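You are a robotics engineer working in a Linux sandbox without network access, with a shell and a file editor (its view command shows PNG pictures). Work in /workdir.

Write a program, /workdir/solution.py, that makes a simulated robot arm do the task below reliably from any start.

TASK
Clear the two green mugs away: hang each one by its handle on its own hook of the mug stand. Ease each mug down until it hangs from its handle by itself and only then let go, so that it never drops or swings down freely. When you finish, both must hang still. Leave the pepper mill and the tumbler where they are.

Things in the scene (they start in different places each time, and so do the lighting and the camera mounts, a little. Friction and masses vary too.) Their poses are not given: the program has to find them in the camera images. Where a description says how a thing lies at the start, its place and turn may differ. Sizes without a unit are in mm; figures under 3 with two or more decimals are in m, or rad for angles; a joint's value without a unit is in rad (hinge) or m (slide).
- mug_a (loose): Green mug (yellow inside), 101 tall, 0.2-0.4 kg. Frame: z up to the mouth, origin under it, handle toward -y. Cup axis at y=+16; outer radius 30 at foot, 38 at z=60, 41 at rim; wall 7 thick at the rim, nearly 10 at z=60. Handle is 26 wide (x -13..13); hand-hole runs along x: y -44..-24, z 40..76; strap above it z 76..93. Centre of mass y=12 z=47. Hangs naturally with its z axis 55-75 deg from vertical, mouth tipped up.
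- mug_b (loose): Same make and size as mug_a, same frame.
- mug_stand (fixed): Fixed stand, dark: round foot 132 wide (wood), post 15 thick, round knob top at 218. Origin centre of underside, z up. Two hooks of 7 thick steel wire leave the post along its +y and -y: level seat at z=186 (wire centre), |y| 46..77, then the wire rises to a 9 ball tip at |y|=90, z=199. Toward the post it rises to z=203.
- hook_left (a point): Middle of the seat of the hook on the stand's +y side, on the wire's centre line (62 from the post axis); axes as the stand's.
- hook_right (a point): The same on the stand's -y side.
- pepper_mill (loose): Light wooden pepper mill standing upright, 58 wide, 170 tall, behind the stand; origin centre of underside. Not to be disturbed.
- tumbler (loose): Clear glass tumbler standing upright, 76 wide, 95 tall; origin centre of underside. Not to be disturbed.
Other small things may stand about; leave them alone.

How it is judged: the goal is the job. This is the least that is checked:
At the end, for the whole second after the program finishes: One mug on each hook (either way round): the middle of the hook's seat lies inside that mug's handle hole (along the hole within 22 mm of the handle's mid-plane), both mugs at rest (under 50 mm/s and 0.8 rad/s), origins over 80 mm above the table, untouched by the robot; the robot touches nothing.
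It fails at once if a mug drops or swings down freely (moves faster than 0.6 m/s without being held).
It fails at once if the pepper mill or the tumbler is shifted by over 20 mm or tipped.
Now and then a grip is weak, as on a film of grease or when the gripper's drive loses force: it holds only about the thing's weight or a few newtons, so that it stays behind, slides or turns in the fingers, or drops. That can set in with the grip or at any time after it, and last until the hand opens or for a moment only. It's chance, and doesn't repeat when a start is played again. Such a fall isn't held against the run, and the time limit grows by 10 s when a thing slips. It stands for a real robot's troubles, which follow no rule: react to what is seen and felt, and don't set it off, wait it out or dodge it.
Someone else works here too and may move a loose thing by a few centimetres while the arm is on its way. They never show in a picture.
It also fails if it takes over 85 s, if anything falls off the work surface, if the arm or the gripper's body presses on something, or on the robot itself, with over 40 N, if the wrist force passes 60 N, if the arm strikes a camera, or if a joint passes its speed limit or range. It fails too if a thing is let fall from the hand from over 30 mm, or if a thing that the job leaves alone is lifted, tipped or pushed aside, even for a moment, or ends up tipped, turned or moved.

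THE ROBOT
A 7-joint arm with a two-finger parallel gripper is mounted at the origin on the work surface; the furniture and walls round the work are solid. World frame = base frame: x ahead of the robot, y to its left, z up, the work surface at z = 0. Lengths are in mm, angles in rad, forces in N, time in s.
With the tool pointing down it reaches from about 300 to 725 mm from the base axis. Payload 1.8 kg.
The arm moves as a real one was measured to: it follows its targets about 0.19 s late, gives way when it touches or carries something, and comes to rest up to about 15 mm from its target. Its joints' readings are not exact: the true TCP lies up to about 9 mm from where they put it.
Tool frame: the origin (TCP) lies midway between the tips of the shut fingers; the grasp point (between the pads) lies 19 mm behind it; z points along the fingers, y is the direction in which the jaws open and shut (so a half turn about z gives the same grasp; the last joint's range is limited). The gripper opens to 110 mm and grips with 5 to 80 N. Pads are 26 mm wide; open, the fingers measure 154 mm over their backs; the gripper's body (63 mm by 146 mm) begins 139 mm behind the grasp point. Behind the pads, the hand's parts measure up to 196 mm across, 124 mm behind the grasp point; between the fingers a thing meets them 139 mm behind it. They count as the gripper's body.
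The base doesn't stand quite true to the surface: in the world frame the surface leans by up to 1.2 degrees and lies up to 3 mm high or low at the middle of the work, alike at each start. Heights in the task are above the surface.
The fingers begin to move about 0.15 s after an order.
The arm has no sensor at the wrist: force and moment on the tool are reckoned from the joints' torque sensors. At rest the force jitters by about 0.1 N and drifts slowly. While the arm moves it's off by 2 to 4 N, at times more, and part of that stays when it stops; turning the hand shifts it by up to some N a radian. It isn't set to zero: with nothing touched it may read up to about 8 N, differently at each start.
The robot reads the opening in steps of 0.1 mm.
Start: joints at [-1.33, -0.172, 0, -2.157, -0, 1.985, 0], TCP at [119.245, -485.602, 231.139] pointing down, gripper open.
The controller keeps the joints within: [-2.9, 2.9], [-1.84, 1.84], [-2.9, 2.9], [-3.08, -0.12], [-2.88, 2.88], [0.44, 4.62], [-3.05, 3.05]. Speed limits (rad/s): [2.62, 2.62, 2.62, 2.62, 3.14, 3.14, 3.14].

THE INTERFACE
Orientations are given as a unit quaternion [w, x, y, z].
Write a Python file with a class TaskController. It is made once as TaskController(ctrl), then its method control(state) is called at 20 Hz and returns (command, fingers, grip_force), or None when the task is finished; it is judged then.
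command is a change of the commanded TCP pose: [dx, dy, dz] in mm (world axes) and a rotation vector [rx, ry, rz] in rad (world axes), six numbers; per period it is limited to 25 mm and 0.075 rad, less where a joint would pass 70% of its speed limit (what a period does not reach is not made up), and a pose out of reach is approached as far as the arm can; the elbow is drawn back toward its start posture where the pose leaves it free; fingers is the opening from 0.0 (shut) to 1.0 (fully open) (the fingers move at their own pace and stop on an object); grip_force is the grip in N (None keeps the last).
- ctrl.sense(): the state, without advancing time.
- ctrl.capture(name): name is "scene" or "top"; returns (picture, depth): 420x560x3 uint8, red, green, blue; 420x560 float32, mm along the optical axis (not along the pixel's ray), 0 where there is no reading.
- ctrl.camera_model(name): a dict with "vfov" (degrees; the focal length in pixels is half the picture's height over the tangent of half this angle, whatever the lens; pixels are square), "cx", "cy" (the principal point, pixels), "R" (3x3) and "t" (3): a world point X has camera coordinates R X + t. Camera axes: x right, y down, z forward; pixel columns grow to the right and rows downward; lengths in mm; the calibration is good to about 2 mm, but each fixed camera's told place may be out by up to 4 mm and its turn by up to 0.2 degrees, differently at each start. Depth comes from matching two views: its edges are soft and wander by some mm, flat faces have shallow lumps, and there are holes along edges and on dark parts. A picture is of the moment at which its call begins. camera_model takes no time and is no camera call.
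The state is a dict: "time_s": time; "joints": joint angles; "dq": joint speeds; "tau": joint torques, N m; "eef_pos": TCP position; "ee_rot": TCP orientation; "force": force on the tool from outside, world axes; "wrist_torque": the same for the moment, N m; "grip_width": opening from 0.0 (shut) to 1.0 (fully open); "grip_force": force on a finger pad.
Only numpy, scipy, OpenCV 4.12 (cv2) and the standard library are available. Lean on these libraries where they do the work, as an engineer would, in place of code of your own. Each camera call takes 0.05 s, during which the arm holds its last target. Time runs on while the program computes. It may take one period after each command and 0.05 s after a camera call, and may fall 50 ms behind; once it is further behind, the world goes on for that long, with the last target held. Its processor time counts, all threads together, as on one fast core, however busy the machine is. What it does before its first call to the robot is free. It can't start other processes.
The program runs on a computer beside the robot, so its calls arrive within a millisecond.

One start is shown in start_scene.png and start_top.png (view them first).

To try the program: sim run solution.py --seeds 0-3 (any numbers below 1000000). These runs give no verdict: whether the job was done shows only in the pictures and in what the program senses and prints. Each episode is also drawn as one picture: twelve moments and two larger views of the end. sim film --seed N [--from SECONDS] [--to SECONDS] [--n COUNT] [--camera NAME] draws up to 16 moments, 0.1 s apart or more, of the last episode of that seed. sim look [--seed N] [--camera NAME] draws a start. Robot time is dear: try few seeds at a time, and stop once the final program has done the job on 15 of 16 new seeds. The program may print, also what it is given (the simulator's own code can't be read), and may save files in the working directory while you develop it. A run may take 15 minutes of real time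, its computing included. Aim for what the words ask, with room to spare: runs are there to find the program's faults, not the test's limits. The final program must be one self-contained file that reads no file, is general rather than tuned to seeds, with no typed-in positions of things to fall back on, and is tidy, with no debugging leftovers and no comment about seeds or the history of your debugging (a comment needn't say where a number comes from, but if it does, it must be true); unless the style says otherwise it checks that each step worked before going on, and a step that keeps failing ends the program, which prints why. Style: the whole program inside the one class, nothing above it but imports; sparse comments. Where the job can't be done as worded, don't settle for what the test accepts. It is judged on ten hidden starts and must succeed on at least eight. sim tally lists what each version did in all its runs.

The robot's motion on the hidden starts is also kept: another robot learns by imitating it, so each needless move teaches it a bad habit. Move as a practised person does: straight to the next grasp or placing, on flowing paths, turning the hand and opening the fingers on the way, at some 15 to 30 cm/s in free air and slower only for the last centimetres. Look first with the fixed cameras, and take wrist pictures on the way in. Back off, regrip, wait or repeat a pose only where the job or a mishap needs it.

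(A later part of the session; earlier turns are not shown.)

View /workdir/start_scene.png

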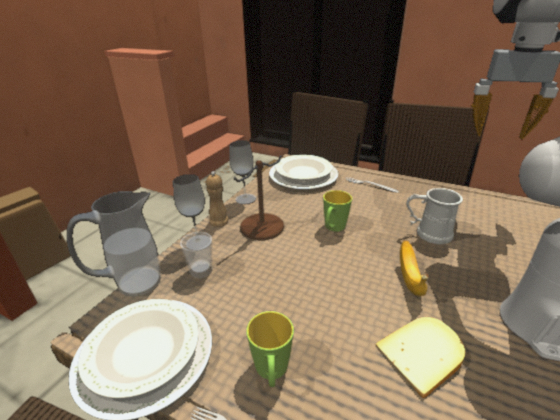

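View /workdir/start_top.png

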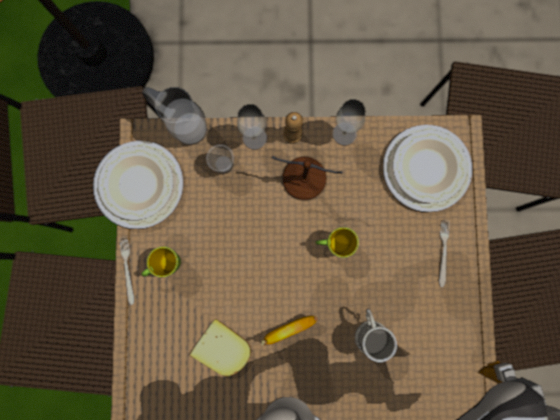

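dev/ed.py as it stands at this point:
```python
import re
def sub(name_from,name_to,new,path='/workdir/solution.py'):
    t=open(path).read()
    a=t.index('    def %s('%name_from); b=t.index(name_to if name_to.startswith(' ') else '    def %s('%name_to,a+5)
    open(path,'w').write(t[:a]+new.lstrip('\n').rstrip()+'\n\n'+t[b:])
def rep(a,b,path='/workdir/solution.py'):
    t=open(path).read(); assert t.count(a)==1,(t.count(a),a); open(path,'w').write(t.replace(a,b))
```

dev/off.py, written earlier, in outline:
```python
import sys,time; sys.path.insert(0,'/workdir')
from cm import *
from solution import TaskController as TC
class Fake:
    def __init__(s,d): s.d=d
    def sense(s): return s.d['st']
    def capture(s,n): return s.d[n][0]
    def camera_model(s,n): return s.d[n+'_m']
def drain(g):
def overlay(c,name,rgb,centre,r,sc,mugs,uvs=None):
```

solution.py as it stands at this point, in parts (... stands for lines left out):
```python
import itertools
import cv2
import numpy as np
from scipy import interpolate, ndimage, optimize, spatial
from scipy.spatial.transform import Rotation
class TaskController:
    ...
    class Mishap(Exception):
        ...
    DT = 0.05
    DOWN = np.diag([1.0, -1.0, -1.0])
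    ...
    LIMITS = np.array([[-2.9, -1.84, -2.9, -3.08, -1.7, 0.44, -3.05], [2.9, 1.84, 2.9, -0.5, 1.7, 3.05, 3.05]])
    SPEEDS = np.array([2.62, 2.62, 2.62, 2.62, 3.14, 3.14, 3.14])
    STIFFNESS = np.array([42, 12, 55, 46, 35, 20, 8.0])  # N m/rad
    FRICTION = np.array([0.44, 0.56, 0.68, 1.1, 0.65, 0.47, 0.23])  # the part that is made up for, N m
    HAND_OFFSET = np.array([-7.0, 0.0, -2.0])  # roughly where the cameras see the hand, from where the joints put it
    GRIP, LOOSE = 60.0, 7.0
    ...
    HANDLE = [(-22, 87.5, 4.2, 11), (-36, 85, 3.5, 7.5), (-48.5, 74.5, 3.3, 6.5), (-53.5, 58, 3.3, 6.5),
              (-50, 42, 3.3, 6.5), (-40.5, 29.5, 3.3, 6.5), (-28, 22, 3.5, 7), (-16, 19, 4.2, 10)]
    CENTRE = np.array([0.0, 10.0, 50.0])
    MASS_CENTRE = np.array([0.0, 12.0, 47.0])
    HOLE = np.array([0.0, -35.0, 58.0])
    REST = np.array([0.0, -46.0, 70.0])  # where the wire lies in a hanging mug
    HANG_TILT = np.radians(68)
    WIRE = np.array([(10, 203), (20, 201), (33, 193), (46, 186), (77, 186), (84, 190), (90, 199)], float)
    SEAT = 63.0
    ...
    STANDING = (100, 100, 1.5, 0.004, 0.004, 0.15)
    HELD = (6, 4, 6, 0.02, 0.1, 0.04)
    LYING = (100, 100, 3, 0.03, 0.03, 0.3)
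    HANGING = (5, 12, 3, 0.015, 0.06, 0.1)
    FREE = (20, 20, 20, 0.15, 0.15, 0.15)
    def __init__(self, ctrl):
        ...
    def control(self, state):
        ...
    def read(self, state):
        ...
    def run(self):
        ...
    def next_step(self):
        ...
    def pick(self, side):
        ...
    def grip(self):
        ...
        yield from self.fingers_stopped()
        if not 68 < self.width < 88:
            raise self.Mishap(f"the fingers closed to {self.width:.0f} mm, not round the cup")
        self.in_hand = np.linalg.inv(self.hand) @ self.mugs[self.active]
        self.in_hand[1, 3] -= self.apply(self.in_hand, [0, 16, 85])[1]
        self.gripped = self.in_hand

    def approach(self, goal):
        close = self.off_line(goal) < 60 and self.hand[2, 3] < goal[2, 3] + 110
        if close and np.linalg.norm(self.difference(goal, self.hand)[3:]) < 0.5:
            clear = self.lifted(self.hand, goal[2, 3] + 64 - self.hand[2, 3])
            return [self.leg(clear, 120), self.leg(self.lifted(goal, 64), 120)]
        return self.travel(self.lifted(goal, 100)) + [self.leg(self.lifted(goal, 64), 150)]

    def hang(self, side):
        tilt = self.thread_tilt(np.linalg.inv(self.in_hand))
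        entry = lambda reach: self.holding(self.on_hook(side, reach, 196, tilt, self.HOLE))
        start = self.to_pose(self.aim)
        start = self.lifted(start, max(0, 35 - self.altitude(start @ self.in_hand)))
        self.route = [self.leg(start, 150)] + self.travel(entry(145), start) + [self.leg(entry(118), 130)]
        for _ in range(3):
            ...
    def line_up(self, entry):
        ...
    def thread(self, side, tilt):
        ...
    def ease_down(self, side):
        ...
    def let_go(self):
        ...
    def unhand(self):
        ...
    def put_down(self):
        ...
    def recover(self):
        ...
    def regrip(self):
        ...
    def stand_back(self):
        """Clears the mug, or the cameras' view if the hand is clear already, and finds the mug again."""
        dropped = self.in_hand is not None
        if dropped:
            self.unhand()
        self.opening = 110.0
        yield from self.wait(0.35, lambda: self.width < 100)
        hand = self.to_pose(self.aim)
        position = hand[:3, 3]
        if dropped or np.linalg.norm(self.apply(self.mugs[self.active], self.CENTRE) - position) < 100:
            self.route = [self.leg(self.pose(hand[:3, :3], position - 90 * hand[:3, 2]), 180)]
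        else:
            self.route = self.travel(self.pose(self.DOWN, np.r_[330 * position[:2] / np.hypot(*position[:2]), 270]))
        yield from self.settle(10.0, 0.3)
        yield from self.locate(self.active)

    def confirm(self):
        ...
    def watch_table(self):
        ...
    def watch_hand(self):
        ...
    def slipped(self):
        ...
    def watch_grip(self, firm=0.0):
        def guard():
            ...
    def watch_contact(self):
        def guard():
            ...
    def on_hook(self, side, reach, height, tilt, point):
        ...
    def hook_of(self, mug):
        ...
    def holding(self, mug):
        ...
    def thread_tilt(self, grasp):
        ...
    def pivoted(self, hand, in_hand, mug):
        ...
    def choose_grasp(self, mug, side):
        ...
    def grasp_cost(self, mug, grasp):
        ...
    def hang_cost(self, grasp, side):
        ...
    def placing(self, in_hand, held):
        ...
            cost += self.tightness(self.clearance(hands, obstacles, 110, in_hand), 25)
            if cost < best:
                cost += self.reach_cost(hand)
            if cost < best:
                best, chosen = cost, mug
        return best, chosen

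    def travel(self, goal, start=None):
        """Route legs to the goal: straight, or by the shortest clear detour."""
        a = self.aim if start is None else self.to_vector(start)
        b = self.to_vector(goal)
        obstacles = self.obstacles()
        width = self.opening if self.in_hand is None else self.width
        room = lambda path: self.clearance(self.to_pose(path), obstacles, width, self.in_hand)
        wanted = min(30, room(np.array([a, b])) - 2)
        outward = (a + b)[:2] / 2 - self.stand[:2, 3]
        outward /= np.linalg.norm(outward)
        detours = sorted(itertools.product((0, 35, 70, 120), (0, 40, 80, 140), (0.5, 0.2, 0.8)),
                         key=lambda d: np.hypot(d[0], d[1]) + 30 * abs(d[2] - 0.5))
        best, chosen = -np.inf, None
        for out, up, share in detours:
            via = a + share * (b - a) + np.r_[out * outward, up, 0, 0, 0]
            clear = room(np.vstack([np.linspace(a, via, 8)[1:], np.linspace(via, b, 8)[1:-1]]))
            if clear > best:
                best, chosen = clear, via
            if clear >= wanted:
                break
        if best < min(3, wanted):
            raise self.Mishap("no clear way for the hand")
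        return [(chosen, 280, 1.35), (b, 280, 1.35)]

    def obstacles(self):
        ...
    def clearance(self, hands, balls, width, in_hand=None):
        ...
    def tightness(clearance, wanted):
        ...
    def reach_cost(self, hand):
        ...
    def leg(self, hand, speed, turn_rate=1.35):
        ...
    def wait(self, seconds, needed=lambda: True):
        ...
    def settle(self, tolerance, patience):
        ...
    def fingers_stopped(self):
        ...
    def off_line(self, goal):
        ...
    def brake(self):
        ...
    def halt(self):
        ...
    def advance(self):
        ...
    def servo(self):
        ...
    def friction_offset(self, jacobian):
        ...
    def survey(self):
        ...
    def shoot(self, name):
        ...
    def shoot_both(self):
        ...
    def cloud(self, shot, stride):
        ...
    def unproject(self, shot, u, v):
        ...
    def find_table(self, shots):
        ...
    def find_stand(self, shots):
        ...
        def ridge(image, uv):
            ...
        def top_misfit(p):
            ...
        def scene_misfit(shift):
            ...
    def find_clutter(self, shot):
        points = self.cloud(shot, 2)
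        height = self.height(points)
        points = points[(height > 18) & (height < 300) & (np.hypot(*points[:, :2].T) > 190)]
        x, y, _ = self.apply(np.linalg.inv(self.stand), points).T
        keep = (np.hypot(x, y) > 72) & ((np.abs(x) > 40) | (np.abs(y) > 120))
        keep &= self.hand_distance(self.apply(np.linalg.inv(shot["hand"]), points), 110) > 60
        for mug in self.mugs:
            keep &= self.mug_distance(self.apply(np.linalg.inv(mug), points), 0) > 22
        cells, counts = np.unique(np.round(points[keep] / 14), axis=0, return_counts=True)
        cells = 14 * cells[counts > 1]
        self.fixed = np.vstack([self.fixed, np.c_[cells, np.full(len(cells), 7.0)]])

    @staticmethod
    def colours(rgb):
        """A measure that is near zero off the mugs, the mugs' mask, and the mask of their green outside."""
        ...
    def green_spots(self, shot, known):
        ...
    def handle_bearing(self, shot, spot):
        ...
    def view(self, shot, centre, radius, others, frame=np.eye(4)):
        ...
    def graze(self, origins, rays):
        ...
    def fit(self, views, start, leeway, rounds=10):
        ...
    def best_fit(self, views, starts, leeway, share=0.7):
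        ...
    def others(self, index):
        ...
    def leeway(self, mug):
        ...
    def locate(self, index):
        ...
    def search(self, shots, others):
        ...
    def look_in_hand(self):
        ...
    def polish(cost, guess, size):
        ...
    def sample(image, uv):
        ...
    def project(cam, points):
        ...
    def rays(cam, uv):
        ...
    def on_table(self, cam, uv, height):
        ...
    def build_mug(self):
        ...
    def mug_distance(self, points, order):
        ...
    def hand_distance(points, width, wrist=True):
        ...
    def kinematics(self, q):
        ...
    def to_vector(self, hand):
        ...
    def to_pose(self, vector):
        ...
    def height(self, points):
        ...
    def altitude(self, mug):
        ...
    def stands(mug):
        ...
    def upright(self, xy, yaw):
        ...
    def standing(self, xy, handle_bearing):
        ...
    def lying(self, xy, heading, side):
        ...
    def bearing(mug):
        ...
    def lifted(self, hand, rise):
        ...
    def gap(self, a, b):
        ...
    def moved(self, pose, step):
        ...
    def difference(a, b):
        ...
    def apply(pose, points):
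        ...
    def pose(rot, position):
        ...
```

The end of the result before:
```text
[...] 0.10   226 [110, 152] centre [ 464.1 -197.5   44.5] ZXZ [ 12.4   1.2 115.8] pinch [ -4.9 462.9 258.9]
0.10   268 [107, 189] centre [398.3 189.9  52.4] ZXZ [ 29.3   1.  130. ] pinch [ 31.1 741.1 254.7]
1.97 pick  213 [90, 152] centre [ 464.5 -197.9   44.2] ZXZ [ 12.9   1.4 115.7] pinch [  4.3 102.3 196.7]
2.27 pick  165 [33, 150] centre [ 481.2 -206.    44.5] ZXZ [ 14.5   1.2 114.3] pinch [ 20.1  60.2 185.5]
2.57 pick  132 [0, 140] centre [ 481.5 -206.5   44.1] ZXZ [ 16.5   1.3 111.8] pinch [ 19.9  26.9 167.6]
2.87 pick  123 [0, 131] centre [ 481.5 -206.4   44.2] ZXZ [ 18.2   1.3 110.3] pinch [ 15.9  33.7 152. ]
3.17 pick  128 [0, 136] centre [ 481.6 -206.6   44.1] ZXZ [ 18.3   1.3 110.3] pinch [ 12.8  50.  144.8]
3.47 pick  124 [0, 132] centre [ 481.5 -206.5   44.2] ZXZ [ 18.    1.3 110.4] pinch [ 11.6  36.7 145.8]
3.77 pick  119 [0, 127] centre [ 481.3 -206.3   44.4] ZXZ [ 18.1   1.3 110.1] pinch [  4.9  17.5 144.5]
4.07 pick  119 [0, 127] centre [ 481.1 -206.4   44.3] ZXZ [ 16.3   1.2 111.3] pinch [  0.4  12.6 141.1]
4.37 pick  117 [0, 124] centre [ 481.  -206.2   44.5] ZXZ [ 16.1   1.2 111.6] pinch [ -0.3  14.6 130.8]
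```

```bash
cd /workdir/dev && cat > e14.py <<'E'
from ed import *
sub('approach','hang','''
    def approach(self, goal):
        start, hover = self.to_pose(self.aim), self.lifted(goal, 64)
        left = self.difference(hover, start)
        start = self.lifted(start, max(0, left[2]))
        close = np.linalg.norm(left[:2]) < 60 and np.linalg.norm(left[3:]) < 0.5
        legs = [] if close else self.travel(self.lifted(goal, 100), start)
        return [self.leg(start, 150)] + legs + [self.leg(hover, 150)]
''')
rep('''    def travel(self, goal, start=None):
        """Route legs to the goal: straight, or by the shortest clear detour."""
        a = self.aim if start is None else self.to_vector(start)
        b = self.to_vector(goal)
''','''    def travel(self, goal, start):
        """Route legs to the goal: straight, or by the shortest clear detour."""
        a, b = self.to_vector(start), self.to_vector(goal)
''')
rep('''            self.route = self.travel(self.pose(self.DOWN, np.r_[330 * position[:2] / np.hypot(*position[:2]), 270]))
''','''            aside = self.pose(self.DOWN, np.r_[330 * position[:2] / np.hypot(*position[:2]), 270])
            self.route = self.travel(aside, hand)
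''')
E
python3 e14.py; sed -n 1,520p ../solution.py; awk 'length>120{print FILENAME": "FNR}' ../solution.py; python3 -m pyflakes ../solution.py
```

```text
import itertools

import cv2
import numpy as np
from scipy import interpolate, ndimage, optimize, spatial
from scipy.spatial.transform import Rotation


class TaskController:
    """Hangs two mugs on the stand. Poses are 4x4 matrices in mm; the hand's is at the grasp point."""

    class Mishap(Exception):
        pass

    DT = 0.05
    DOWN = np.diag([1.0, -1.0, -1.0])
    # Joint ranges; those of joints 4 to 6 are cut short of the poses where the arm is singular.
    LIMITS = np.array([[-2.9, -1.84, -2.9, -3.08, -1.7, 0.44, -3.05], [2.9, 1.84, 2.9, -0.5, 1.7, 3.05, 3.05]])
    SPEEDS = np.array([2.62, 2.62, 2.62, 2.62, 3.14, 3.14, 3.14])
    STIFFNESS = np.array([42, 12, 55, 46, 35, 20, 8.0])  # N m/rad
    FRICTION = np.array([0.44, 0.56, 0.68, 1.1, 0.65, 0.47, 0.23])  # the part that is made up for, N m
    HAND_OFFSET = np.array([-7.0, 0.0, -2.0])  # roughly where the cameras see the hand, from where the joints put it
    GRIP, LOOSE = 60.0, 7.0
    # Handle centre line in the mug frame: y, z, half thickness, half width.
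    HANDLE = [(-22, 87.5, 4.2, 11), (-36, 85, 3.5, 7.5), (-48.5, 74.5, 3.3, 6.5), (-53.5, 58, 3.3, 6.5),
              (-50, 42, 3.3, 6.5), (-40.5, 29.5, 3.3, 6.5), (-28, 22, 3.5, 7), (-16, 19, 4.2, 10)]
    CENTRE = np.array([0.0, 10.0, 50.0])
    MASS_CENTRE = np.array([0.0, 12.0, 47.0])
    HOLE = np.array([0.0, -35.0, 58.0])
    REST = np.array([0.0, -46.0, 70.0])  # where the wire lies in a hanging mug
    HANG_TILT = np.radians(68)
    WIRE = np.array([(10, 203), (20, 201), (33, 193), (46, 186), (77, 186), (84, 190), (90, 199)], float)
    SEAT = 63.0
    # How far a fitted pose is expected to stray from its start: three shifts, three turns.
    STANDING = (100, 100, 1.5, 0.004, 0.004, 0.15)
    HELD = (6, 4, 6, 0.02, 0.1, 0.04)
    LYING = (100, 100, 3, 0.03, 0.03, 0.3)
    HANGING = (5, 12, 3, 0.015, 0.06, 0.1)
    FREE = (20, 20, 20, 0.15, 0.15, 0.15)

    def __init__(self, ctrl):
        self.build_mug()
        self.ctrl = ctrl
        self.cams = {}
        self.mugs, self.active = [], 0
        self.in_hand = None
        self.route = []
        self.guard = None
        self.opening, self.force = 110.0, self.GRIP
        self.sent = None
        self.job = self.run()

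    def control(self, state):
        self.read(state)
        if self.sent is None:
            self.sent, self.clock = self.hand, self.now - self.DT
            self.trim, self.sliding = np.zeros(6), np.zeros(7)
            self.halt()
        trouble = self.guard() if self.guard else None
        if np.linalg.norm(self.error[:3]) > 45 or np.linalg.norm(self.error[3:]) > 0.3:
            trouble, self.sent, self.trim = "the arm does not follow its path", self.hand, np.zeros(6)
            self.halt()
        try:
            if trouble:
                self.job.throw(self.Mishap(trouble))
            else:
                next(self.job)
        except StopIteration:
            return None
        return self.servo(), self.opening / 110, self.force

    def read(self, state):
        self.now, self.joints = state["time_s"], state["joints"]
        self.push = np.asarray(state["force"])
        self.width, self.squeeze = 110 * state["grip_width"], state["grip_force"]
        rot = Rotation.from_quat(np.roll(state["ee_rot"], -1)).as_matrix()
        self.hand = self.pose(rot, state["eef_pos"] + self.HAND_OFFSET - 19 * rot[:, 2])

    # ---------------------------------------------------------------- the job

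    def run(self):
        try:
            yield from self.survey()
        except self.Mishap as why:
            print("Stopped:", why)
            return
        mishaps = 0
        while True:
            try:
                if (yield from self.next_step()):
                    print("Both mugs hang.")
                    return
            except self.Mishap as why:
                while why:
                    mishaps += 1
                    print(f"{self.now:.1f} s: {why}")
                    if mishaps > 8:
                        print("Stopped: too many failed attempts.")
                        return
                    why = yield from self.recover()

    def next_step(self):
        """Hangs a mug or stands a fallen one up; true once the job is done."""
        hooks = [self.hook_of(mug) for mug in self.mugs]
        if None not in hooks:
            return (yield from self.confirm())
        # Right side first: a mug on the left hook would hide the right one from the scene camera.
        side = 1 if -1 in hooks else -1
        if self.in_hand is None:
            self.active = hooks.index(None)
            yield from self.pick(side)
        yield from self.hang(side) if self.stands(self.mugs[self.active]) else self.put_down()

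    def pick(self, side):
        self.opening = 110.0
        aimed = self.mugs[self.active]
        grasp = self.choose_grasp(aimed, side)
        self.route = self.approach(aimed @ grasp)
        deadline, descending = self.now + 15, False
        looks = self.watch_table()
        while not descending or self.hand[2, 3] > (aimed @ grasp)[2, 3] + 34:
            next(looks)
            mug = self.mugs[self.active]
            goal = mug @ grasp
            if self.gap(mug, aimed) > 8 or self.stopped:
                if descending:
                    self.halt()
                if self.stands(mug) != self.stands(aimed) or self.grasp_cost(mug, grasp) > 4:
                    grasp = self.choose_grasp(mug, side)
                aimed, descending, self.stopped, self.guard = mug, False, False, None
                self.route = self.approach(mug @ grasp)
            elif len(self.route) <= 1:
                ready = self.off_line(goal) < 8 and np.linalg.norm(self.seen_from[:3, 3] - goal[:3, 3]) < 135
                if ready and not descending:
                    descending = True
                    self.watch_contact()
                self.route = [self.leg(goal if descending else self.lifted(goal, 64), 150)]
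            if self.now > deadline:
                raise self.Mishap("cannot get the fingers round the mug")
            yield
        yield from self.grip()

    def grip(self):
        yield from self.settle(4.0, 0.4)
        self.guard, self.force = None, self.GRIP
        while self.opening > 76:
            self.opening -= 7
            yield
        self.opening = 0.0
        yield from self.wait(0.25)
        yield from self.fingers_stopped()
        if not 68 < self.width < 88:
            raise self.Mishap(f"the fingers closed to {self.width:.0f} mm, not round the cup")
        self.in_hand = np.linalg.inv(self.hand) @ self.mugs[self.active]
        self.in_hand[1, 3] -= self.apply(self.in_hand, [0, 16, 85])[1]
        self.gripped = self.in_hand

    def approach(self, goal):
        start, hover = self.to_pose(self.aim), self.lifted(goal, 64)
        left = self.difference(hover, start)
        start = self.lifted(start, max(0, left[2]))
        close = np.linalg.norm(left[:2]) < 60 and np.linalg.norm(left[3:]) < 0.5
        legs = [] if close else self.travel(self.lifted(goal, 100), start)
        return [self.leg(start, 150)] + legs + [self.leg(hover, 150)]

    def hang(self, side):
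        tilt = self.thread_tilt(np.linalg.inv(self.in_hand))
        entry = lambda reach: self.holding(self.on_hook(side, reach, 196, tilt, self.HOLE))
        start = self.to_pose(self.aim)
        start = self.lifted(start, max(0, 35 - self.altitude(start @ self.in_hand)))
        self.route = [self.leg(start, 150)] + self.travel(entry(145), start) + [self.leg(entry(118), 130)]
        for _ in range(3):
            self.watch_grip(self.GRIP / 2)
            yield from self.line_up(entry)
            self.watch_grip()
            if (yield from self.thread(side, tilt)):
                yield from self.ease_down(side)
                yield from self.let_go()
                return
            print(f"{self.now:.1f} s: the handle caught on the hook")
        raise self.Mishap("the handle will not go on the hook")

    def line_up(self, entry):
        looks = self.watch_hand()
        deadline = self.now + 9
        while self.now < deadline:
            next(looks)
            goal = entry(118)
            if len(self.route) == 2:
                self.route[0] = self.leg(entry(145), self.route[0][1])
            self.route[-1:] = [self.leg(goal, 130)]
            miss, seen = (self.stand[:3, :3].T @ (self.apply(hand @ self.in_hand, self.HOLE)
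                                                  - self.apply(goal @ self.in_hand, self.HOLE))
                          for hand in (self.hand, self.seen_from))
            if np.hypot(miss[0], miss[2]) < 4 and abs(miss[1]) < 25 and np.linalg.norm(seen) < 35:
                return
            yield
        raise self.Mishap("the handle will not line up with the hook")

    def thread(self, side, tilt):
        steps = [(106, 197, self.HOLE, 75), (88, 194, self.HOLE, 60), (74, 188, self.HOLE, 60),
                 (self.SEAT, 188, self.REST + [0, 3, 0], 50)]
        self.route = [self.leg(self.holding(self.on_hook(side, reach, z, tilt, point)), speed)
                      for reach, z, point, speed in steps]
        before = self.push
        for _ in self.settle(3.0, 0.0):
            yield
            if side * (self.push - before) @ self.stand[:3, 1] > 6 or np.linalg.norm(self.push - before) > 11:
                self.halt()
                return False
        return True

    def ease_down(self, side):
        """With the handle on the wire and the grip loosened, lowers the cup so that it pivots into its hang."""
        before = self.push
        for _ in range(5):
            seen = yield from self.look_in_hand()
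            mug = np.linalg.inv(self.stand) @ self.hand @ self.in_hand
            if not seen or self.hook_of(self.stand @ mug) != side or np.linalg.norm(self.push - before) > 16:
                break
            along, y, z = self.apply(np.linalg.inv(mug), [0, side * self.SEAT, 186])
            tilt = np.arctan2(-mug[0, 2], mug[2, 2])
            hanging = np.arctan2(self.MASS_CENTRE[1] - y, z - self.MASS_CENTRE[2])
            # The strap must lie on the wire: at the mouth's end of the hole the wire would only push sideways.
            borne = self.push[2] - before[2] > 6
            touching = y < -41 and self.mug_distance(np.array([0, y, z]), 1) < 5
            seated = self.force == self.LOOSE and 60 < z < 80 and (touching or borne and y < -37)
            if seated and abs(hanging - tilt) < np.radians(4) and abs(along) < 7:
                return
            self.force = self.LOOSE
            wire = np.array([0, y, self.REST[2]]) if seated else self.REST
            stages = np.linspace(tilt, self.HANG_TILT, 2 + int(abs(self.HANG_TILT - tilt) / 0.2))[1:]
            mugs = [self.on_hook(side, self.SEAT, 186, stage, wire) for stage in stages]
            hands = [self.pivoted(self.hand, self.in_hand, mug) for mug in mugs]
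            self.route = [self.leg(hand, 45, 0.4) for hand in hands]
            yield from self.settle(1.5, 0.1)
            self.in_hand = np.linalg.inv(hands[-1]) @ mugs[-1]
        raise self.Mishap("the mug does not settle on the hook")

    def let_go(self):
        self.guard, self.force = None, 5.0
        mug, held = self.unhand(), self.width
        for extra in (0.1, 0.25, 0.4, 0.55, 0.7, 0.85, 1.0, 1.2, 1.5, 2, 3, 5, 9, 14, 20, 24):
            self.opening = min(held + extra, 110.0)
            yield
        back = mug[:3, 2] - self.hand[:3, 2]
        self.route = [self.leg(self.pose(self.hand[:3, :3], self.hand[:3, 3] + 85 * back / np.linalg.norm(back)), 160)]
        yield from self.wait(0.55)

    def unhand(self):
        """Notes that the mug is no longer held, and where it should be."""
        mug, self.in_hand = self.hand @ self.in_hand, None
        if self.stands(mug):
            mug = self.standing(self.apply(mug, self.CENTRE)[:2], self.bearing(mug))
        self.mugs[self.active] = mug
        return mug

    def put_down(self):
        self.force = self.GRIP
        self.watch_grip()
        start = self.to_pose(self.aim)
        held = start @ self.in_hand
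        cost, mug = self.placing(self.in_hand, held)
        if not np.isfinite(cost):
            raise self.Mishap("no room to put the mug down")
        x, y, z = self.apply(np.linalg.inv(self.stand) @ held, self.HOLE)
        if abs(x) < 50 and z > 150:
            start[:3, 3] += np.sign(y) * max(0, 125 - abs(y)) * self.stand[:3, 1]
        elif not self.stands(held):
            start = self.lifted(start, max(0, 60 - self.altitude(held)))
        hover = self.lifted(self.holding(mug), np.clip(self.altitude(start @ self.in_hand), 10, 30))
        self.route = [self.leg(start, 150)] + self.travel(hover, start)
        yield from self.settle(6.0, 0.6)
        yield from self.look_in_hand()
        goal = self.holding(mug)
        self.route = [self.leg(self.lifted(goal, 10), 80, 0.6), self.leg(self.lifted(goal, -20), 30)]
        before = self.push[2]
        while self.route and self.push[2] - before < 6:
            yield
        felt = bool(self.route)
        self.halt()
        yield from self.look_in_hand()
        if self.altitude(self.hand @ self.in_hand) > (15 if felt else 6):
            raise self.Mishap("the mug did not reach the table")
        yield from self.let_go()
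        yield from self.settle(10.0, 0.3)
        yield from self.locate(self.active)

    def recover(self):
        """Gets back to a state from which the job can go on; gives the reason if that fails."""
        weak = self.force == self.GRIP and self.squeeze < self.GRIP / 2
        self.guard = None
        self.brake()
        try:
            yield from self.fingers_stopped()
            if self.in_hand is None or self.width < 4 or self.squeeze < 0.3:
                yield from self.stand_back()
                return
            self.watch_grip()
            seen = yield from self.look_in_hand()
            mug = self.hand @ self.in_hand
            if seen and self.hook_of(mug):
                yield from self.ease_down(self.hook_of(mug))
                yield from self.let_go()
            elif seen and self.altitude(mug) < 6 and mug[:3, 2] @ self.mugs[self.active][:3, 2] > 0.99:
                yield from self.regrip()
            elif not (seen and weak and self.squeeze > self.GRIP / 2 and not self.slipped()):
                yield from self.put_down()
        except self.Mishap as why:
            return why

    def regrip(self):
        self.unhand()
        self.guard, self.opening = None, 110.0
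        yield from self.wait(0.4)
        yield from self.locate(self.active)
        self.watch_contact()
        self.route = [self.leg(self.mugs[self.active] @ np.linalg.inv(self.gripped), 80)]
        yield from self.grip()

    def stand_back(self):
        """Clears the mug, or the cameras' view if the hand is clear already, and finds the mug again."""
        dropped = self.in_hand is not None
        if dropped:
            self.unhand()
        self.opening = 110.0
        yield from self.wait(0.35, lambda: self.width < 100)
        hand = self.to_pose(self.aim)
        position = hand[:3, 3]
        if dropped or np.linalg.norm(self.apply(self.mugs[self.active], self.CENTRE) - position) < 100:
            self.route = [self.leg(self.pose(hand[:3, :3], position - 90 * hand[:3, 2]), 180)]
        else:
            aside = self.pose(self.DOWN, np.r_[330 * position[:2] / np.hypot(*position[:2]), 270])
            self.route = self.travel(aside, hand)
        yield from self.settle(10.0, 0.3)
        yield from self.locate(self.active)

    def confirm(self):
        yield from self.settle(10.0, 0.1)
        for _ in range(8):
            before = list(self.mugs)
            for k in range(2):
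                yield from self.locate(k)
                if self.hook_of(self.mugs[k]) is None:
                    raise self.Mishap("a mug came off its hook")
            if max(map(self.gap, before, self.mugs)) < 2.5:
                return True
        raise self.Mishap("a mug keeps swinging")

    def watch_table(self):
        """While the hand is on its way: checks the mug it has hung and tracks the one it is going for."""
        self.seen_from, self.stopped = np.eye(4), False
        unchecked = [k for k, mug in enumerate(self.mugs) if self.hook_of(mug)]
        while True:
            distances = [np.linalg.norm(self.apply(mug, self.CENTRE) - self.hand[:3, 3]) for mug in self.mugs]
            if unchecked and distances[unchecked[0]] > 120:
                yield from self.locate(unchecked[0])
                if not self.hook_of(self.mugs[unchecked.pop()]):
                    raise self.Mishap("a mug came off its hook")
            elif distances[self.active] < 230:
                yield from self.locate(self.active)
            yield from self.wait(0.1)

    def watch_hand(self):
        self.seen_from = np.eye(4)
        yield from self.wait(0.6)
        while True:
            seen = yield from self.look_in_hand()
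            if seen and self.slipped():
                raise self.Mishap("the mug slipped in the fingers")
            yield from self.wait(0.4 if len(self.route) > 1 else 0.1)

    def slipped(self):
        turn = Rotation.from_matrix(self.in_hand[:3, :3] @ self.gripped[:3, :3].T).magnitude()
        return turn > np.radians(14) or self.gap(self.in_hand, self.gripped) > 22

    def watch_grip(self, firm=0.0):
        def guard():
            if self.width < least or self.squeeze < 0.3:
                return "the mug slipped out of the fingers"
            if self.squeeze < firm:
                return "the grip went weak"
        self.guard, least = guard, max(self.width - 20, 4)

    def watch_contact(self):
        def guard():
            if np.linalg.norm(self.push - before) > 9:
                self.halt()
                return "the fingers met something on the way down"
        self.guard, before = guard, self.push

    # ---------------------------------------------------------------- planning

    def on_hook(self, side, reach, height, tilt, point):
        """Mug pose, mouth tipped toward the robot, with one of its points in the hook's plane."""
        rot = Rotation.from_euler("xz", [-tilt, np.pi / 2]).as_matrix()
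        return self.stand @ self.pose(rot, [0, side * reach, height] - rot @ point)

    def hook_of(self, mug):
        for side in (-1, 1):
            x, y, z = self.apply(np.linalg.inv(mug) @ self.stand, [0, 62 * side, 186])
            if abs(x) < 20 and -51 < y < -22 and 32 < z < 82:
                return side

    def holding(self, mug):
        return mug @ np.linalg.inv(self.in_hand)

    def thread_tilt(self, grasp):
        # The hand leans back far enough for the top camera to see the handle.
        lean = np.arctan2(grasp[1, 2], -grasp[2, 2])
        return np.clip(lean + np.radians(22), np.radians(25), np.radians(46))

    def pivoted(self, hand, in_hand, mug):
        """The hand's pose once the held mug has reached a pose by pivoting about the jaws' axis."""
        jaws = (mug @ np.linalg.inv(in_hand))[:3, 1]
        rot = Rotation.from_rotvec(np.cross(hand[:3, 1], jaws)).as_matrix() @ hand[:3, :3]
        pivot = [0, 16, min(np.linalg.inv(in_hand)[2, 3] + 9, 96)]
        return self.pose(rot, self.apply(mug, pivot) - rot @ self.apply(in_hand, pivot))

    def choose_grasp(self, mug, side):
        """Jaws across the cup, the hand leaning by some angle toward some bearing from the handle."""
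        if self.stands(mug):
            options = [(abs(b) / 12 + abs(lean - 20) / 8, b, lean, 0)
                       for b in (0, -15, 15, -30, 30, -45, 45) for lean in (0, 10, 20, 30)]
        else:
            up = np.degrees(np.arctan2(mug[2, 0], -mug[2, 1]))
            options = [(abs(b) / 20 + abs(lean - 50) / 15, up + b, lean, 8)
                       for b in (0, -10, 10, -20, 20) for lean in (40, 50, 60, 70)]
        best, chosen = np.inf, None
        for (cost, bearing, lean, back), flip in itertools.product(sorted(options), (0, 180)):
            rot = Rotation.from_euler("zyz", [flip, lean, bearing - 90], degrees=True).as_matrix() @ self.DOWN
            grasp = self.pose(rot, [0, 16, 80] - back * rot[:, 2])
            if cost < best:
                cost += self.grasp_cost(mug, grasp)
            if cost < best:
                cost += self.hang_cost(grasp, side) if self.stands(mug) else self.placing(np.linalg.inv(grasp), mug)[0]
            if cost < best:
                best, chosen = cost, grasp
        if chosen is None:
            raise self.Mishap("no way to grasp the mug")
        return chosen

    def grasp_cost(self, mug, grasp):
        hands = np.array([self.lifted(mug @ grasp, rise) for rise in (0, 30, 64, 100)])
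        tips = self.apply(hands[0], [[x, y, 19] for x in (-13, 13) for y in (-58, 58)])
        handle = np.c_[self.apply(mug, self.handle), np.full(len(self.handle), 2.0)]
        cost = self.tightness(self.clearance(hands, self.obstacles(), 110), 25)
        cost += self.tightness(min(self.clearance(hands[:1], handle, 84), self.height(tips).min()) + 3, 10)
        return cost + self.reach_cost(hands[0]) if np.isfinite(cost) else cost

    def hang_cost(self, grasp, side):
        threaded = self.on_hook(side, self.SEAT, 186, self.thread_tilt(grasp), self.REST) @ grasp
        rest = self.on_hook(side, self.SEAT, 186, self.HANG_TILT, self.REST)
        hands = np.array([threaded, self.pivoted(threaded, np.linalg.inv(grasp), rest)])
        return self.tightness(self.clearance(hands, self.obstacles(), 100), 12) + self.reach_cost(hands[1])

    def placing(self, in_hand, held):
        """Cost and pose for standing the mug on a free spot close by, from which it can be picked again."""
        obstacles = self.obstacles()
        here = self.apply(held, self.CENTRE)[:2]
        toward = self.homes[self.active] - here
        # A fallen mug has to be turned anyway, and is best left with its handle to the left.
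        bearing = np.pi / 2 if held[2, 2] < 0.5 else self.bearing(held)
        options = [(share * np.linalg.norm(toward) / 100 + abs(turn) / 40, share, turn)
                   for share in (0, 0.3, 0.6, 1) for turn in range(-150, 181, 30)]
        best, chosen = np.inf, None
        for cost, share, turn in sorted(options):
            if cost >= best:
                break
            mug = self.standing(here + share * toward, bearing + np.radians(turn))
            hand = mug @ np.linalg.inv(in_hand)
            hands = np.array([self.lifted(hand, rise) for rise in (0, 40, 80)])
            cost += self.tightness(self.clearance(hands, obstacles, 110, in_hand), 25)
            if cost < best:
                cost += self.reach_cost(hand)
            if cost < best:
                best, chosen = cost, mug
        return best, chosen

    def travel(self, goal, start):
        """Route legs to the goal: straight, or by the shortest clear detour."""
        a, b = self.to_vector(start), self.to_vector(goal)
        obstacles = self.obstacles()
        width = self.opening if self.in_hand is None else self.width
        room = lambda path: self.clearance(self.to_pose(path), obstacles, width, self.in_hand)
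        wanted = min(30, room(np.array([a, b])) - 2)
        outward = (a + b)[:2] / 2 - self.stand[:2, 3]
        outward /= np.linalg.norm(outward)
        detours = sorted(itertools.product((0, 35, 70, 120), (0, 40, 80, 140), (0.5, 0.2, 0.8)),
                         key=lambda d: np.hypot(d[0], d[1]) + 30 * abs(d[2] - 0.5))
        best, chosen = -np.inf, None
        for out, up, share in detours:
            via = a + share * (b - a) + np.r_[out * outward, up, 0, 0, 0]
            clear = room(np.vstack([np.linspace(a, via, 8)[1:], np.linspace(via, b, 8)[1:-1]]))
            if clear > best:
                best, chosen = clear, via
            if clear >= wanted:
                break
        if best < min(3, wanted):
            raise self.Mishap("no clear way for the hand")
        return [(chosen, 280, 1.35), (b, 280, 1.35)]

    def obstacles(self):
        others = [self.apply(mug, self.skin) for mug in self.others(self.active)]
        return np.vstack([self.fixed] + [np.c_[points, np.ones(len(points))] for points in others])

    def clearance(self, hands, balls, width, in_hand=None):
        local = (balls[:, :3] - hands[:, None, :3, 3]) @ hands[:, :3, :3]
        near = (np.abs(local[..., :2]).max(-1) < 150) & (local[..., 2] < 150)
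        local, radii = local[near], np.broadcast_to(balls[:, 3], near.shape)[near]
        distance = self.hand_distance(local, width)
        if in_hand is not None:
            distance = np.minimum(distance, self.mug_distance(self.apply(np.linalg.inv(in_hand), local), 0))
        return (distance - radii).min(initial=50.0)

    @staticmethod
    def tightness(clearance, wanted):
        return np.inf if clearance < 1 else 8 * max(0, 1 - clearance / wanted) ** 2 + 2 * max(0, 1 - clearance / wanted)

    def reach_cost(self, hand):
```

```bash
cd /workdir/dev && cat > tum.py <<'E'
from off import *
for i in range(8):
    d=load(i); c=TC(Fake(d)); c.read(d["st"]); c.trim=np.zeros(6); c.halt(); drain(c.survey())
    sh=c.shoot('top'); P=c.cloud(sh,1); h=c.height(P)
    f=c.fixed; m=(f[:,0]>600)&(f[:,0]<735)&(f[:,1]>130)&(f[:,1]<370)&(f[:,2]>50)&(f[:,2]<120)&(np.linalg.norm(f[:,:2]-c.stand[:2,3],axis=1)>100)
    ctr=np.median(f[m,:2],axis=0)
    for _ in range(5):
        k=(np.linalg.norm(P[:,:2]-ctr,axis=1)<48)&(h>35)&(h<120); ctr=P[k,:2].mean(0)
    k2=np.linalg.norm(f[:,:2]-ctr,axis=1)<48
    print(i,'tumbler',ctr.round(),'in stand',c.apply(np.linalg.inv(c.stand),np.r_[ctr,0])[:2].round(),'h pct',np.percentile(h[k],[50,90,99]).round(),'cells top',(c.height(f[k2,:3]).max()+7).round(), 'n',k.sum())
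E
python3 tum.py
```

```text
/workdir/dev/tum.py:8: RuntimeWarning: Mean of empty slice.
  k=(np.linalg.norm(P[:,:2]-ctr,axis=1)<48)&(h>35)&(h<120); ctr=P[k,:2].mean(0)
numpy/_core/_methods.py:136: RuntimeWarning: invalid value encountered in divide
  ret = um.true_divide(
Traceback (most recent call last):
  File "/workdir/dev/tum.py", line 10, in <module>
    print(i,'tumbler',ctr.round(),'in stand',c.apply(np.linalg.inv(c.stand),np.r_[ctr,0])[:2].round(),'h pct',np.percentile(h[k],[50,90,99]).round(),'cells top',(c.height(f[k2,:3]).max()+7).round(), 'n',k.sum())
                                                                                                              ~~~~~~~~~~~~~^^^^^^^^^^^^^^^^^
IndexError: index -1 is out of bounds for axis 0 with size 0
```

```bash
cd /workdir/dev && cat > tum.py <<'E'
from off import *
px={0:(237,152),1:(218,145),4:(232,165),5:(207,173),6:(207,169),7:(217,137)}
T=[]
for i in px:
    d=load(i); c=TC(Fake(d)); c.read(d["st"]); c.trim=np.zeros(6); c.halt(); drain(c.survey())
    sh=c.shoot('top'); P=c.cloud(sh,1); h=c.height(P); ctr=c.on_table(c.cams['top'],px[i],55)[:2]
    k=(np.linalg.norm(P[:,:2]-ctr,axis=1)<45); f=c.fixed; k2=np.linalg.norm(f[:,:2]-ctr,axis=1)<45
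    print(i,'tumbler',ctr.round(),'in stand',c.apply(np.linalg.inv(c.stand),np.r_[ctr,0])[:2].round(),'h pct',np.percentile(h[k],[10,50,90,99]).round(),'cells top',(c.height(f[k2,:3]).max()+7).round(), 'n',k.sum())
    s2=c.shoot('scene'); P=c.cloud(s2,1); h=c.height(P); k=(np.linalg.norm(P[:,:2]-ctr,axis=1)<50)&(h>15); print('     scene',np.percentile(h[k],[10,50,90,99]).round(),k.sum())
    u,v=px[i]; H=np.clip((c.cams['top']['origin'][2]-sh['depth'][v-30:v+30,u-30:u+30]*c.cams['top']['scale'])*2.5,0,255).astype(np.uint8)
    T.append(np.vstack([cv2.resize(sh['rgb'][v-30:v+30,u-30:u+30,::-1].astype(np.uint8),None,fx=4,fy=4),cv2.resize(cv2.applyColorMap(H,2),None,fx=4,fy=4,interpolation=0)]))
cv2.imwrite('/workdir/pics/e.png',np.hstack(T))
E
python3 tum.py
```

View /workdir/pics/e.png

```text
0 tumbler [765. 167.] in stand [154. 134.] h pct [-0. 24. 65. 74.] cells top 79.0 n 756
     scene [28. 69. 87. 92.] 930
1 tumbler [760. 197.] in stand [159.  26.] h pct [ 3. 29. 65. 77.] cells top 77.0 n 857
     scene [27. 68. 85. 89.] 922
4 tumbler [745. 154.] in stand [ 45. 248.] h pct [-0. 23. 67. 77.] cells top 78.0 n 745
     scene [28. 67. 85. 88.] 904
5 tumbler [711. 239.] in stand [122. 154.] h pct [ 1. 24. 65. 78.] cells top 77.0 n 745
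     scene [28. 68. 87. 90.] 1094
6 tumbler [698. 236.] in stand [122. 148.] h pct [-0. 27. 69. 78.] cells top 90.0 n 731
     scene [30. 68. 86. 90.] 1110
7 tumbler [787. 182.] in stand [130. 195.] h pct [ 6. 36. 72. 80.] cells top 93.0 n 751
     scene [27. 69. 89. 92.] 941
```

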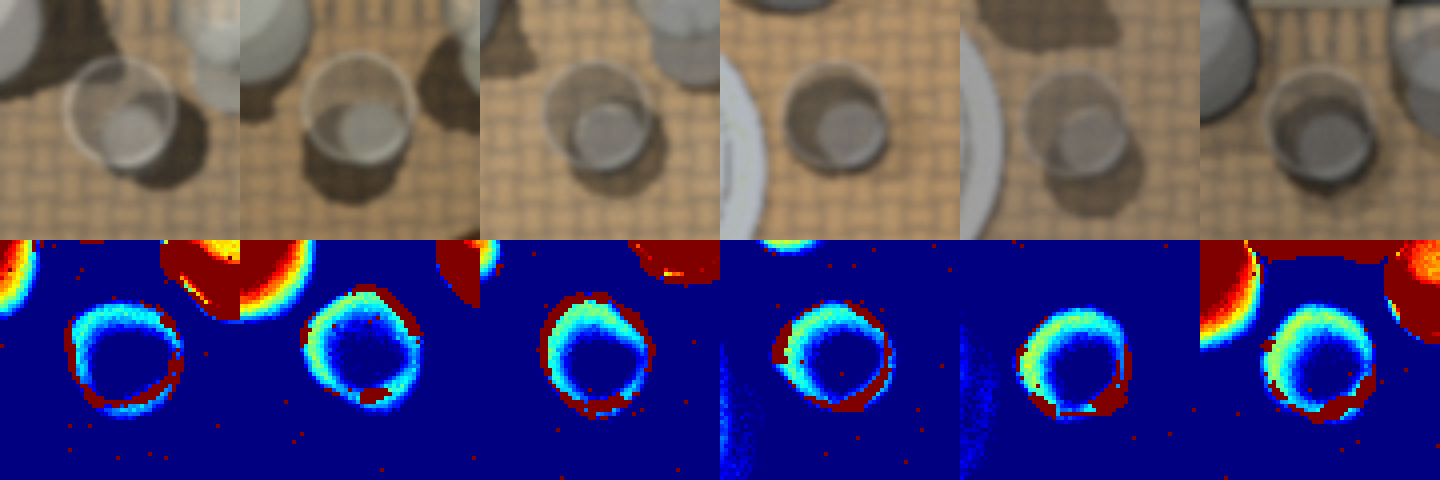

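```bash
cd /workdir/dev && cat > e15.py <<'E'
from ed import *
rep('''        cells = 14 * cells[counts > 1]
''','''        cells = 14 * cells[counts > 1]
        # Thin rims read too low, so tall things get a lid above their highest reading nearby.
        nearby = spatial.cKDTree(cells[:, :2]).query_ball_point(cells[:, :2], 45)
        lids = np.c_[cells[:, :2], [cells[group, 2].max() + 14 for group in nearby]]
        cells = np.vstack([cells, np.unique(lids[lids[:, 2] > 60], axis=0)])
''')
rep('''        entry = lambda reach: self.holding(self.on_hook(side, reach, 196, tilt, self.HOLE))
''','''        entry = self.on_hook(side, 118, 196, tilt, self.HOLE)
        lead_in = self.pose(np.eye(3), self.stand[:3, :3] @ [-15, 24 * side, 6]) @ entry
''')
rep('''        self.route = [self.leg(start, 150)] + self.travel(entry(145), start) + [self.leg(entry(118), 130)]
''','''        self.route = [self.leg(start, 150), *self.travel(self.holding(lead_in), start),
                      self.leg(self.holding(entry), 130)]
''')
rep("yield from self.line_up(entry)","yield from self.line_up(lead_in, entry)")
sub('line_up','thread','''
    def line_up(self, lead_in, entry):
        """Steers by the cameras until the handle's hole is in front of the hook's tip."""
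        looks = self.watch_hand()
        deadline = self.now + 9
        while self.now < deadline:
            next(looks)
            if len(self.route) == 2:
                self.route[0] = self.leg(self.holding(lead_in), self.route[0][1])
            self.route[-1:] = [self.leg(self.holding(entry), 130)]
            miss, seen = (self.apply(hand @ self.in_hand, self.HOLE) - self.apply(entry, self.HOLE)
                          for hand in (self.hand, self.seen_from))
            across, along, up = miss @ self.stand[:3, :3]
            if np.hypot(across, up) < 4 and abs(along) < 25 and np.linalg.norm(seen) < 35:
                return
            yield
        raise self.Mishap("the handle will not line up with the hook")
''')
rep('''        self.guard = None
        self.opening, self.force''','''        self.guard = None
        self.seen_from = np.eye(4)  # where the hand was at the last good look
        self.opening, self.force''')
rep('''            # The strap must lie on the wire: at the mouth's end of the hole the wire would only push sideways.
            borne = self.push[2] - before[2] > 6
''','''            borne = self.push[2] - before[2] > 6
            # The strap must lie on the wire: at the mouth's end of the hole the wire would only push sideways.
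''')
rep('''        self.guard, self.force = None, 5.0
''','''        """Fades the grip out, opens the fingers and backs off."""
        self.guard, self.force = None, 5.0
''')
rep('''        if abs(x) < 50 and z > 150:
''','''        if abs(x) < 50 and z > 150:  # off the hook first
''')
E
python3 e15.py; python3 off.py; sed -n 520,700p ../solution.py; cd ..; sim run solution.py --seeds 100-103
```

```text
0 stand [580.44  78.71  -0.44] -15.5 1475 shift [array([-4.61, -1.29, -0.52]), array([2.95, 0.83, 1.22])] t 0.11
    [ 610.41 -102.81   -3.04] 131.2 lean 20 bearing 0 hang 0.4 clear 40 t 0.01
    [419.69 336.78   7.83] 54.5 lean 20 bearing 0 hang 0.4 clear 50 t 0.01
1 stand [628.32 103.91   0.07] 25.7 1523 shift [array([0.64, 0.64, 0.14]), array([-0.41, -0.41,  0.22])] t 0.10
    [ 503.41 -336.75   -6.34] 67.5 lean 20 bearing 0 hang 0.4 clear 41 t 0.01
    [468.89 142.83   3.54] 89.1 lean 20 bearing 0 hang 0.4 clear 19 t 0.02
2 stand [629.78  72.68  -2.24] -6.0 1480 shift [array([-3.1 ,  1.4 , -0.35]), array([ 1.98, -0.9 ,  3.12])] t 0.11
    [ 471.77 -190.22   -5.18] 38.1 lean 20 bearing 0 hang 0.6 clear 49 t 0.01
    [401.38 200.11   2.71] 69.2 lean 20 bearing 0 hang 0.4 clear 50 t 0.01
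3 stand [614.96  83.92  -0.68] 8.3 1542 shift [array([1.19, 1.2 , 0.23]), array([-0.76, -0.77,  0.43])] t 0.10
    [ 500.14 -220.43   -2.33] 48.1 lean 20 bearing 0 hang 0.5 clear 39 t 0.01
    [517.76 212.3    2.43] 71.5 lean 20 bearing 15 hang 3.4 clear 18 t 0.08
4 stand [618.34 -64.21  -1.93] -20.1 1442 shift [array([1.84, 0.21, 0.21]), array([-1.17, -0.14, -0.76])] t 0.11
    [ 510.19 -134.8     0.49] 65.4 lean 30 bearing 45 hang 0.3 clear 17 t 0.08
    [427.68 245.33   6.79] 97.4 lean 20 bearing 0 hang 0.4 clear 50 t 0.01
5 stand [578.1   94.48   0.11] -3.9 1461 shift [array([2.96, 1.78, 0.45]), array([-1.89, -1.14,  0.15])] t 0.11
    [ 466.57 -225.98   -0.07] 52.8 lean 20 bearing 0 hang 0.9 clear 50 t 0.01
    [397.03 337.73   8.93] 75.8 lean 20 bearing 0 hang 0.4 clear 50 t 0.01
6 stand [585.48  80.79   0.37] 3.5 1487 shift [array([1.4 , 0.61, 0.2 ]), array([-0.9 , -0.39, -0.12])] t 0.10
    [ 490.36 -262.4    -3.43] 115.9 lean 20 bearing 0 hang 1.0 clear 50 t 0.01
    [426.96 348.05   7.36] 74.8 lean 20 bearing 0 hang 0.6 clear 50 t 0.01
7 stand [609.94  29.13  -2.27] -15.3 1562 shift [array([-3.12,  0.4 , -0.36]), array([ 2.  , -0.26,  2.27])] t 0.11
    [ 499.06 -154.07   -2.11] 131.3 lean 20 bearing -180 hang 0.5 clear 28 t 0.01
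    [406.68 247.8    5.51] 53.1 lean 20 bearing 0 hang 0.4 clear 37 t 0.01
    @staticmethod
    def tightness(clearance, wanted):
        return np.inf if clearance < 1 else 8 * max(0, 1 - clearance / wanted) ** 2 + 2 * max(0, 1 - clearance / wanted)

    def reach_cost(self, hand):
        bearing = np.arctan2(hand[1, 3], hand[0, 3])
        q = np.array([bearing, 0, 0, -2.2, 0, 2.2, bearing - self.to_vector(hand)[5]])
        for _ in range(25):
            pose, jacobian = self.kinematics(q)
            error, inverse = self.difference(hand, pose), np.linalg.pinv(jacobian)
            step = inverse @ error - (np.eye(7) - inverse @ jacobian) @ (q * [0, 0, 0.3, 0, 0.3, 0, 0])
            q = q + step / max(1, np.abs(step).max() / 0.4)
            if np.abs(step).max() < 0.01:
                break
        margin = min((q - self.LIMITS[0]).min(), (self.LIMITS[1] - q).min())
        return np.inf if np.linalg.norm(error[:3]) > 5 else self.tightness(100 * margin - 3, 20)

    # ---------------------------------------------------------------- motion

    def leg(self, hand, speed, turn_rate=1.35):
        return self.to_vector(hand), speed, turn_rate

    def wait(self, seconds, needed=lambda: True):
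        until = self.now + seconds - 0.01
        while self.now < until and needed():
            yield

    def settle(self, tolerance, patience):
        while self.route:
            yield
        goal = self.to_pose(self.aim)
        yield from self.wait(0.2)
        yield from self.wait(0.3 + patience, lambda: np.linalg.norm(self.hand[:3, 3] - goal[:3, 3]) > tolerance)

    def fingers_stopped(self):
        before = np.inf
        while abs(before - self.width) > 0.7:
            before = self.width
            yield

    def off_line(self, goal):
        line = self.lifted(goal, 1)[:3, 3] - goal[:3, 3]
        return np.linalg.norm(np.cross(self.hand[:3, 3] - goal[:3, 3], line))

    def brake(self):
        """Lets the arm coast to a stop."""
        self.route, self.stopped = [], True
        self.aim, self.recent = self.smooth, [self.smooth] * 9

    def halt(self):
        """Pulls the target back to where the hand is."""
        self.smooth = self.earlier = self.expected = self.to_vector(self.hand)
        self.rate, self.error, self.lead = np.zeros(6), np.zeros(6), self.moved(self.hand, self.trim)
        self.held_up = False
        self.brake()

    def advance(self):
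        time = self.DT
        while self.route and time > 0:
            goal, speed, turn_rate = self.route[0]
            left = goal - self.aim
            needed = max(np.linalg.norm(left[:3]) / speed, np.linalg.norm(left[3:]) / turn_rate, 1e-6)
            self.aim = self.aim + left * min(1, time / needed)
            if needed <= time:
                self.route.pop(0)
            time -= needed
        self.recent = self.recent[1:] + [self.aim]
        self.smooth = np.average(self.recent, axis=0, weights=[2, 3, 4, 4, 4, 4, 4, 3, 2])

    def servo(self):
        """Follows the smoothed route, with feedback on the measured pose and a push through joint friction."""
        elapsed, self.clock = min(self.now - self.clock, 0.3), self.now
        # Where the lagging arm should be by now.
        for k in range(round(elapsed / 0.025)):
            pull = (self.earlier if k < 2 else self.smooth) - self.expected
            self.rate = self.rate + 0.025 * (49 * pull - 8.8 * self.rate)
            self.expected = self.expected + 0.025 * self.rate
        self.earlier = self.smooth
        if not self.held_up:
            self.advance()
        error = self.difference(self.to_pose(self.expected), self.hand)
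        change, self.error = (error - self.error) / max(elapsed, self.DT), error
        pace = np.linalg.norm(self.rate * [1, 1, 1, 300, 300, 300])
        limit = np.repeat([25, 0.1], 3)
        self.trim = np.clip(self.trim + 2.8 * elapsed * error / (1 + (pace / 80) ** 2), -limit, limit)

        reference, jacobian = self.to_pose(self.smooth), self.kinematics(self.joints)[1]
        lead = self.moved(reference, self.trim + 0.35 * error)
        inverse = np.linalg.pinv(jacobian)
        turning = inverse @ self.difference(lead, self.lead)
        self.sliding, self.lead = np.clip(self.sliding + turning / 0.009, -1, 1), lead
        wanted = self.moved(reference, self.trim + 0.4 * error + 0.04 * change + self.friction_offset(jacobian))

        step = self.difference(wanted, self.sent)
        # Stay inside the robot's own limits, since it would silently drop the excess.
        excess = max(1, np.linalg.norm(step[:3]) / 23, np.linalg.norm(step[3:]) / 0.074,
                     np.abs(inverse @ step / self.SPEEDS).max() / (0.55 * self.DT))
        step, self.held_up = step / excess, excess > 1.6
        before, self.sent = self.sent, self.moved(self.sent, step)
        return np.r_[step[:3] + 19 * (self.sent[:3, 2] - before[:3, 2]), step[3:]]

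    def friction_offset(self, jacobian):
        flange = np.vstack([(jacobian[:3] - np.cross(jacobian[3:].T, 222 * self.hand[:3, 2]).T) / 1000, jacobian[3:]])
        stiffness = np.diag(self.STIFFNESS) + flange.T * np.repeat([400, 16.5], 3) @ flange
        return jacobian @ np.linalg.solve(stiffness, self.FRICTION * self.sliding)

    # ---------------------------------------------------------------- vision

    def survey(self):
        shots = {}
        for name in ("top", "scene"):
            model = self.ctrl.camera_model(name)
            rot = np.asarray(model["R"])
            self.cams[name] = dict(rot=rot, origin=-rot.T @ model["t"], centre=np.array([model["cx"], model["cy"]]),
                                   focal=210 / np.tan(np.radians(model["vfov"] / 2)), scale=1.0)
            shots[name] = self.shoot(name)
        self.find_table(shots)
        self.find_stand(shots)
        spots = self.green_spots(shots["top"], ())
        if len(spots) != 2:
            raise self.Mishap(f"found {len(spots)} green mugs instead of two")
        for spot in sorted(spots, key=lambda p: p[1]):
            views = [self.view(shot, spot, 130, ()) for shot in shots.values()]
            mug, good = self.best_fit(views, [self.standing(spot[:2], self.handle_bearing(shots["top"], spot))],
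                                      self.STANDING)
            if not good:
                raise self.Mishap("a mug does not stand upright in plain view")
            self.mugs.append(mug)
        self.homes = [self.apply(mug, self.CENTRE)[:2] for mug in self.mugs]
        self.find_clutter(shots["top"])
        self.read(self.ctrl.sense())
        yield

    def shoot(self, name):
        self.read(self.ctrl.sense())
        hand = self.hand
        picture, depth = self.ctrl.capture(name)
        self.read(self.ctrl.sense())
        return dict(cam=self.cams[name], rgb=picture.astype(np.float32), depth=depth, hand=hand, width=self.width)

    def shoot_both(self):
        top = self.shoot("top")
        yield from self.wait(0.1)
        return [top, self.shoot("scene")]

    def cloud(self, shot, stride):
        v, u = np.mgrid[:420:stride, :560:stride]
        return self.unproject(shot, u.ravel(), v.ravel())

    def unproject(self, shot, u, v):
        cam, depth = shot["cam"], shot["depth"][v, u]
        return (cam["origin"] + self.rays(cam, np.c_[u, v]) * depth[:, None] * cam["scale"])[depth > 0]

    def find_table(self, shots):
        planes = []
        for shot in shots.values():
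            points = self.cloud(shot, 4)
            points = points[(np.abs(points - [500, 0, 0]) < [300, 420, 30]).all(1)]
            for _ in range(5):
                basis = np.c_[points[:, :2] - [500, 0], np.ones(len(points))]
                plane = np.linalg.lstsq(basis, points[:, 2], rcond=None)[0]
                misfit = points[:, 2] - basis @ plane
                points = points[np.abs(misfit) < 2.2 * misfit.std()]
            altitude = shot["cam"]["origin"][2]
            shot["cam"]["scale"] = altitude / (altitude - plane[2])
            planes.append(plane[:2])
        slope = np.mean(planes, axis=0)
        self.table = self.pose(Rotation.from_rotvec([slope[1], -slope[0], 0]).as_matrix(), [500, 0, 0])

    def find_stand(self, shots):
        top, scene = self.cams["top"], self.cams["scene"]
        red, light = {}, {}
        for name, shot in shots.items():
            rgb = cv2.GaussianBlur(shot["rgb"], (0, 0), 0.6)
            total = rgb @ np.ones(3, np.float32) + 30
            red[name], light[name] = (rgb[..., 0] - rgb[..., 1]) / total, np.sqrt(total) / 100

        # The foot is a red-brown disc at table height.
        radius = 66 * top["focal"] / top["origin"][2]
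        r = np.hypot(*np.mgrid[-32:33, -32:33]) / radius
        disc, ring = r < 0.95, (r > 1.05) & (r < 1.3)
seed 100: ran (27.47 s, 0.12 s of it while the program computed)
  peaks (forces smoothed over 0.04 s; joint_speed as a share of its limit): {'wrist_N': 5.46, 'joint_speed': 0.39}
  printed:
    Both mugs hang.
seed 101: ran (49.28 s, 0.12 s of it while the program computed)
  peaks (forces smoothed over 0.04 s; joint_speed as a share of its limit): {'wrist_N': 6.34, 'joint_speed': 0.64}
  printed:
    17.7 s: the grip went weak
    28.5 s: the handle will not line up with the hook
    Both mugs hang.
seed 102: ran (1.4 s)
  peaks (forces smoothed over 0.04 s; joint_speed as a share of its limit): {'wrist_N': 0.06, 'joint_speed': 0.0}
  printed:
    Stopped: cannot make out the hooks
seed 103: ran (24.74 s, 0.24 s of it while the program computed)
  peaks (forces smoothed over 0.04 s; joint_speed as a share of its limit): {'wrist_N': 4.83, 'joint_speed': 0.36}; upsets: ['mug_a was moved 18 mm at 9.9 s']
  printed:
    Both mugs hang.
seed 100 drawn, picture: /workdir/pics/film_31_100.png
seed 101 drawn, picture: /workdir/pics/film_31_101.png
seed 103 drawn, picture: /workdir/pics/film_31_103.png
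4 run
```

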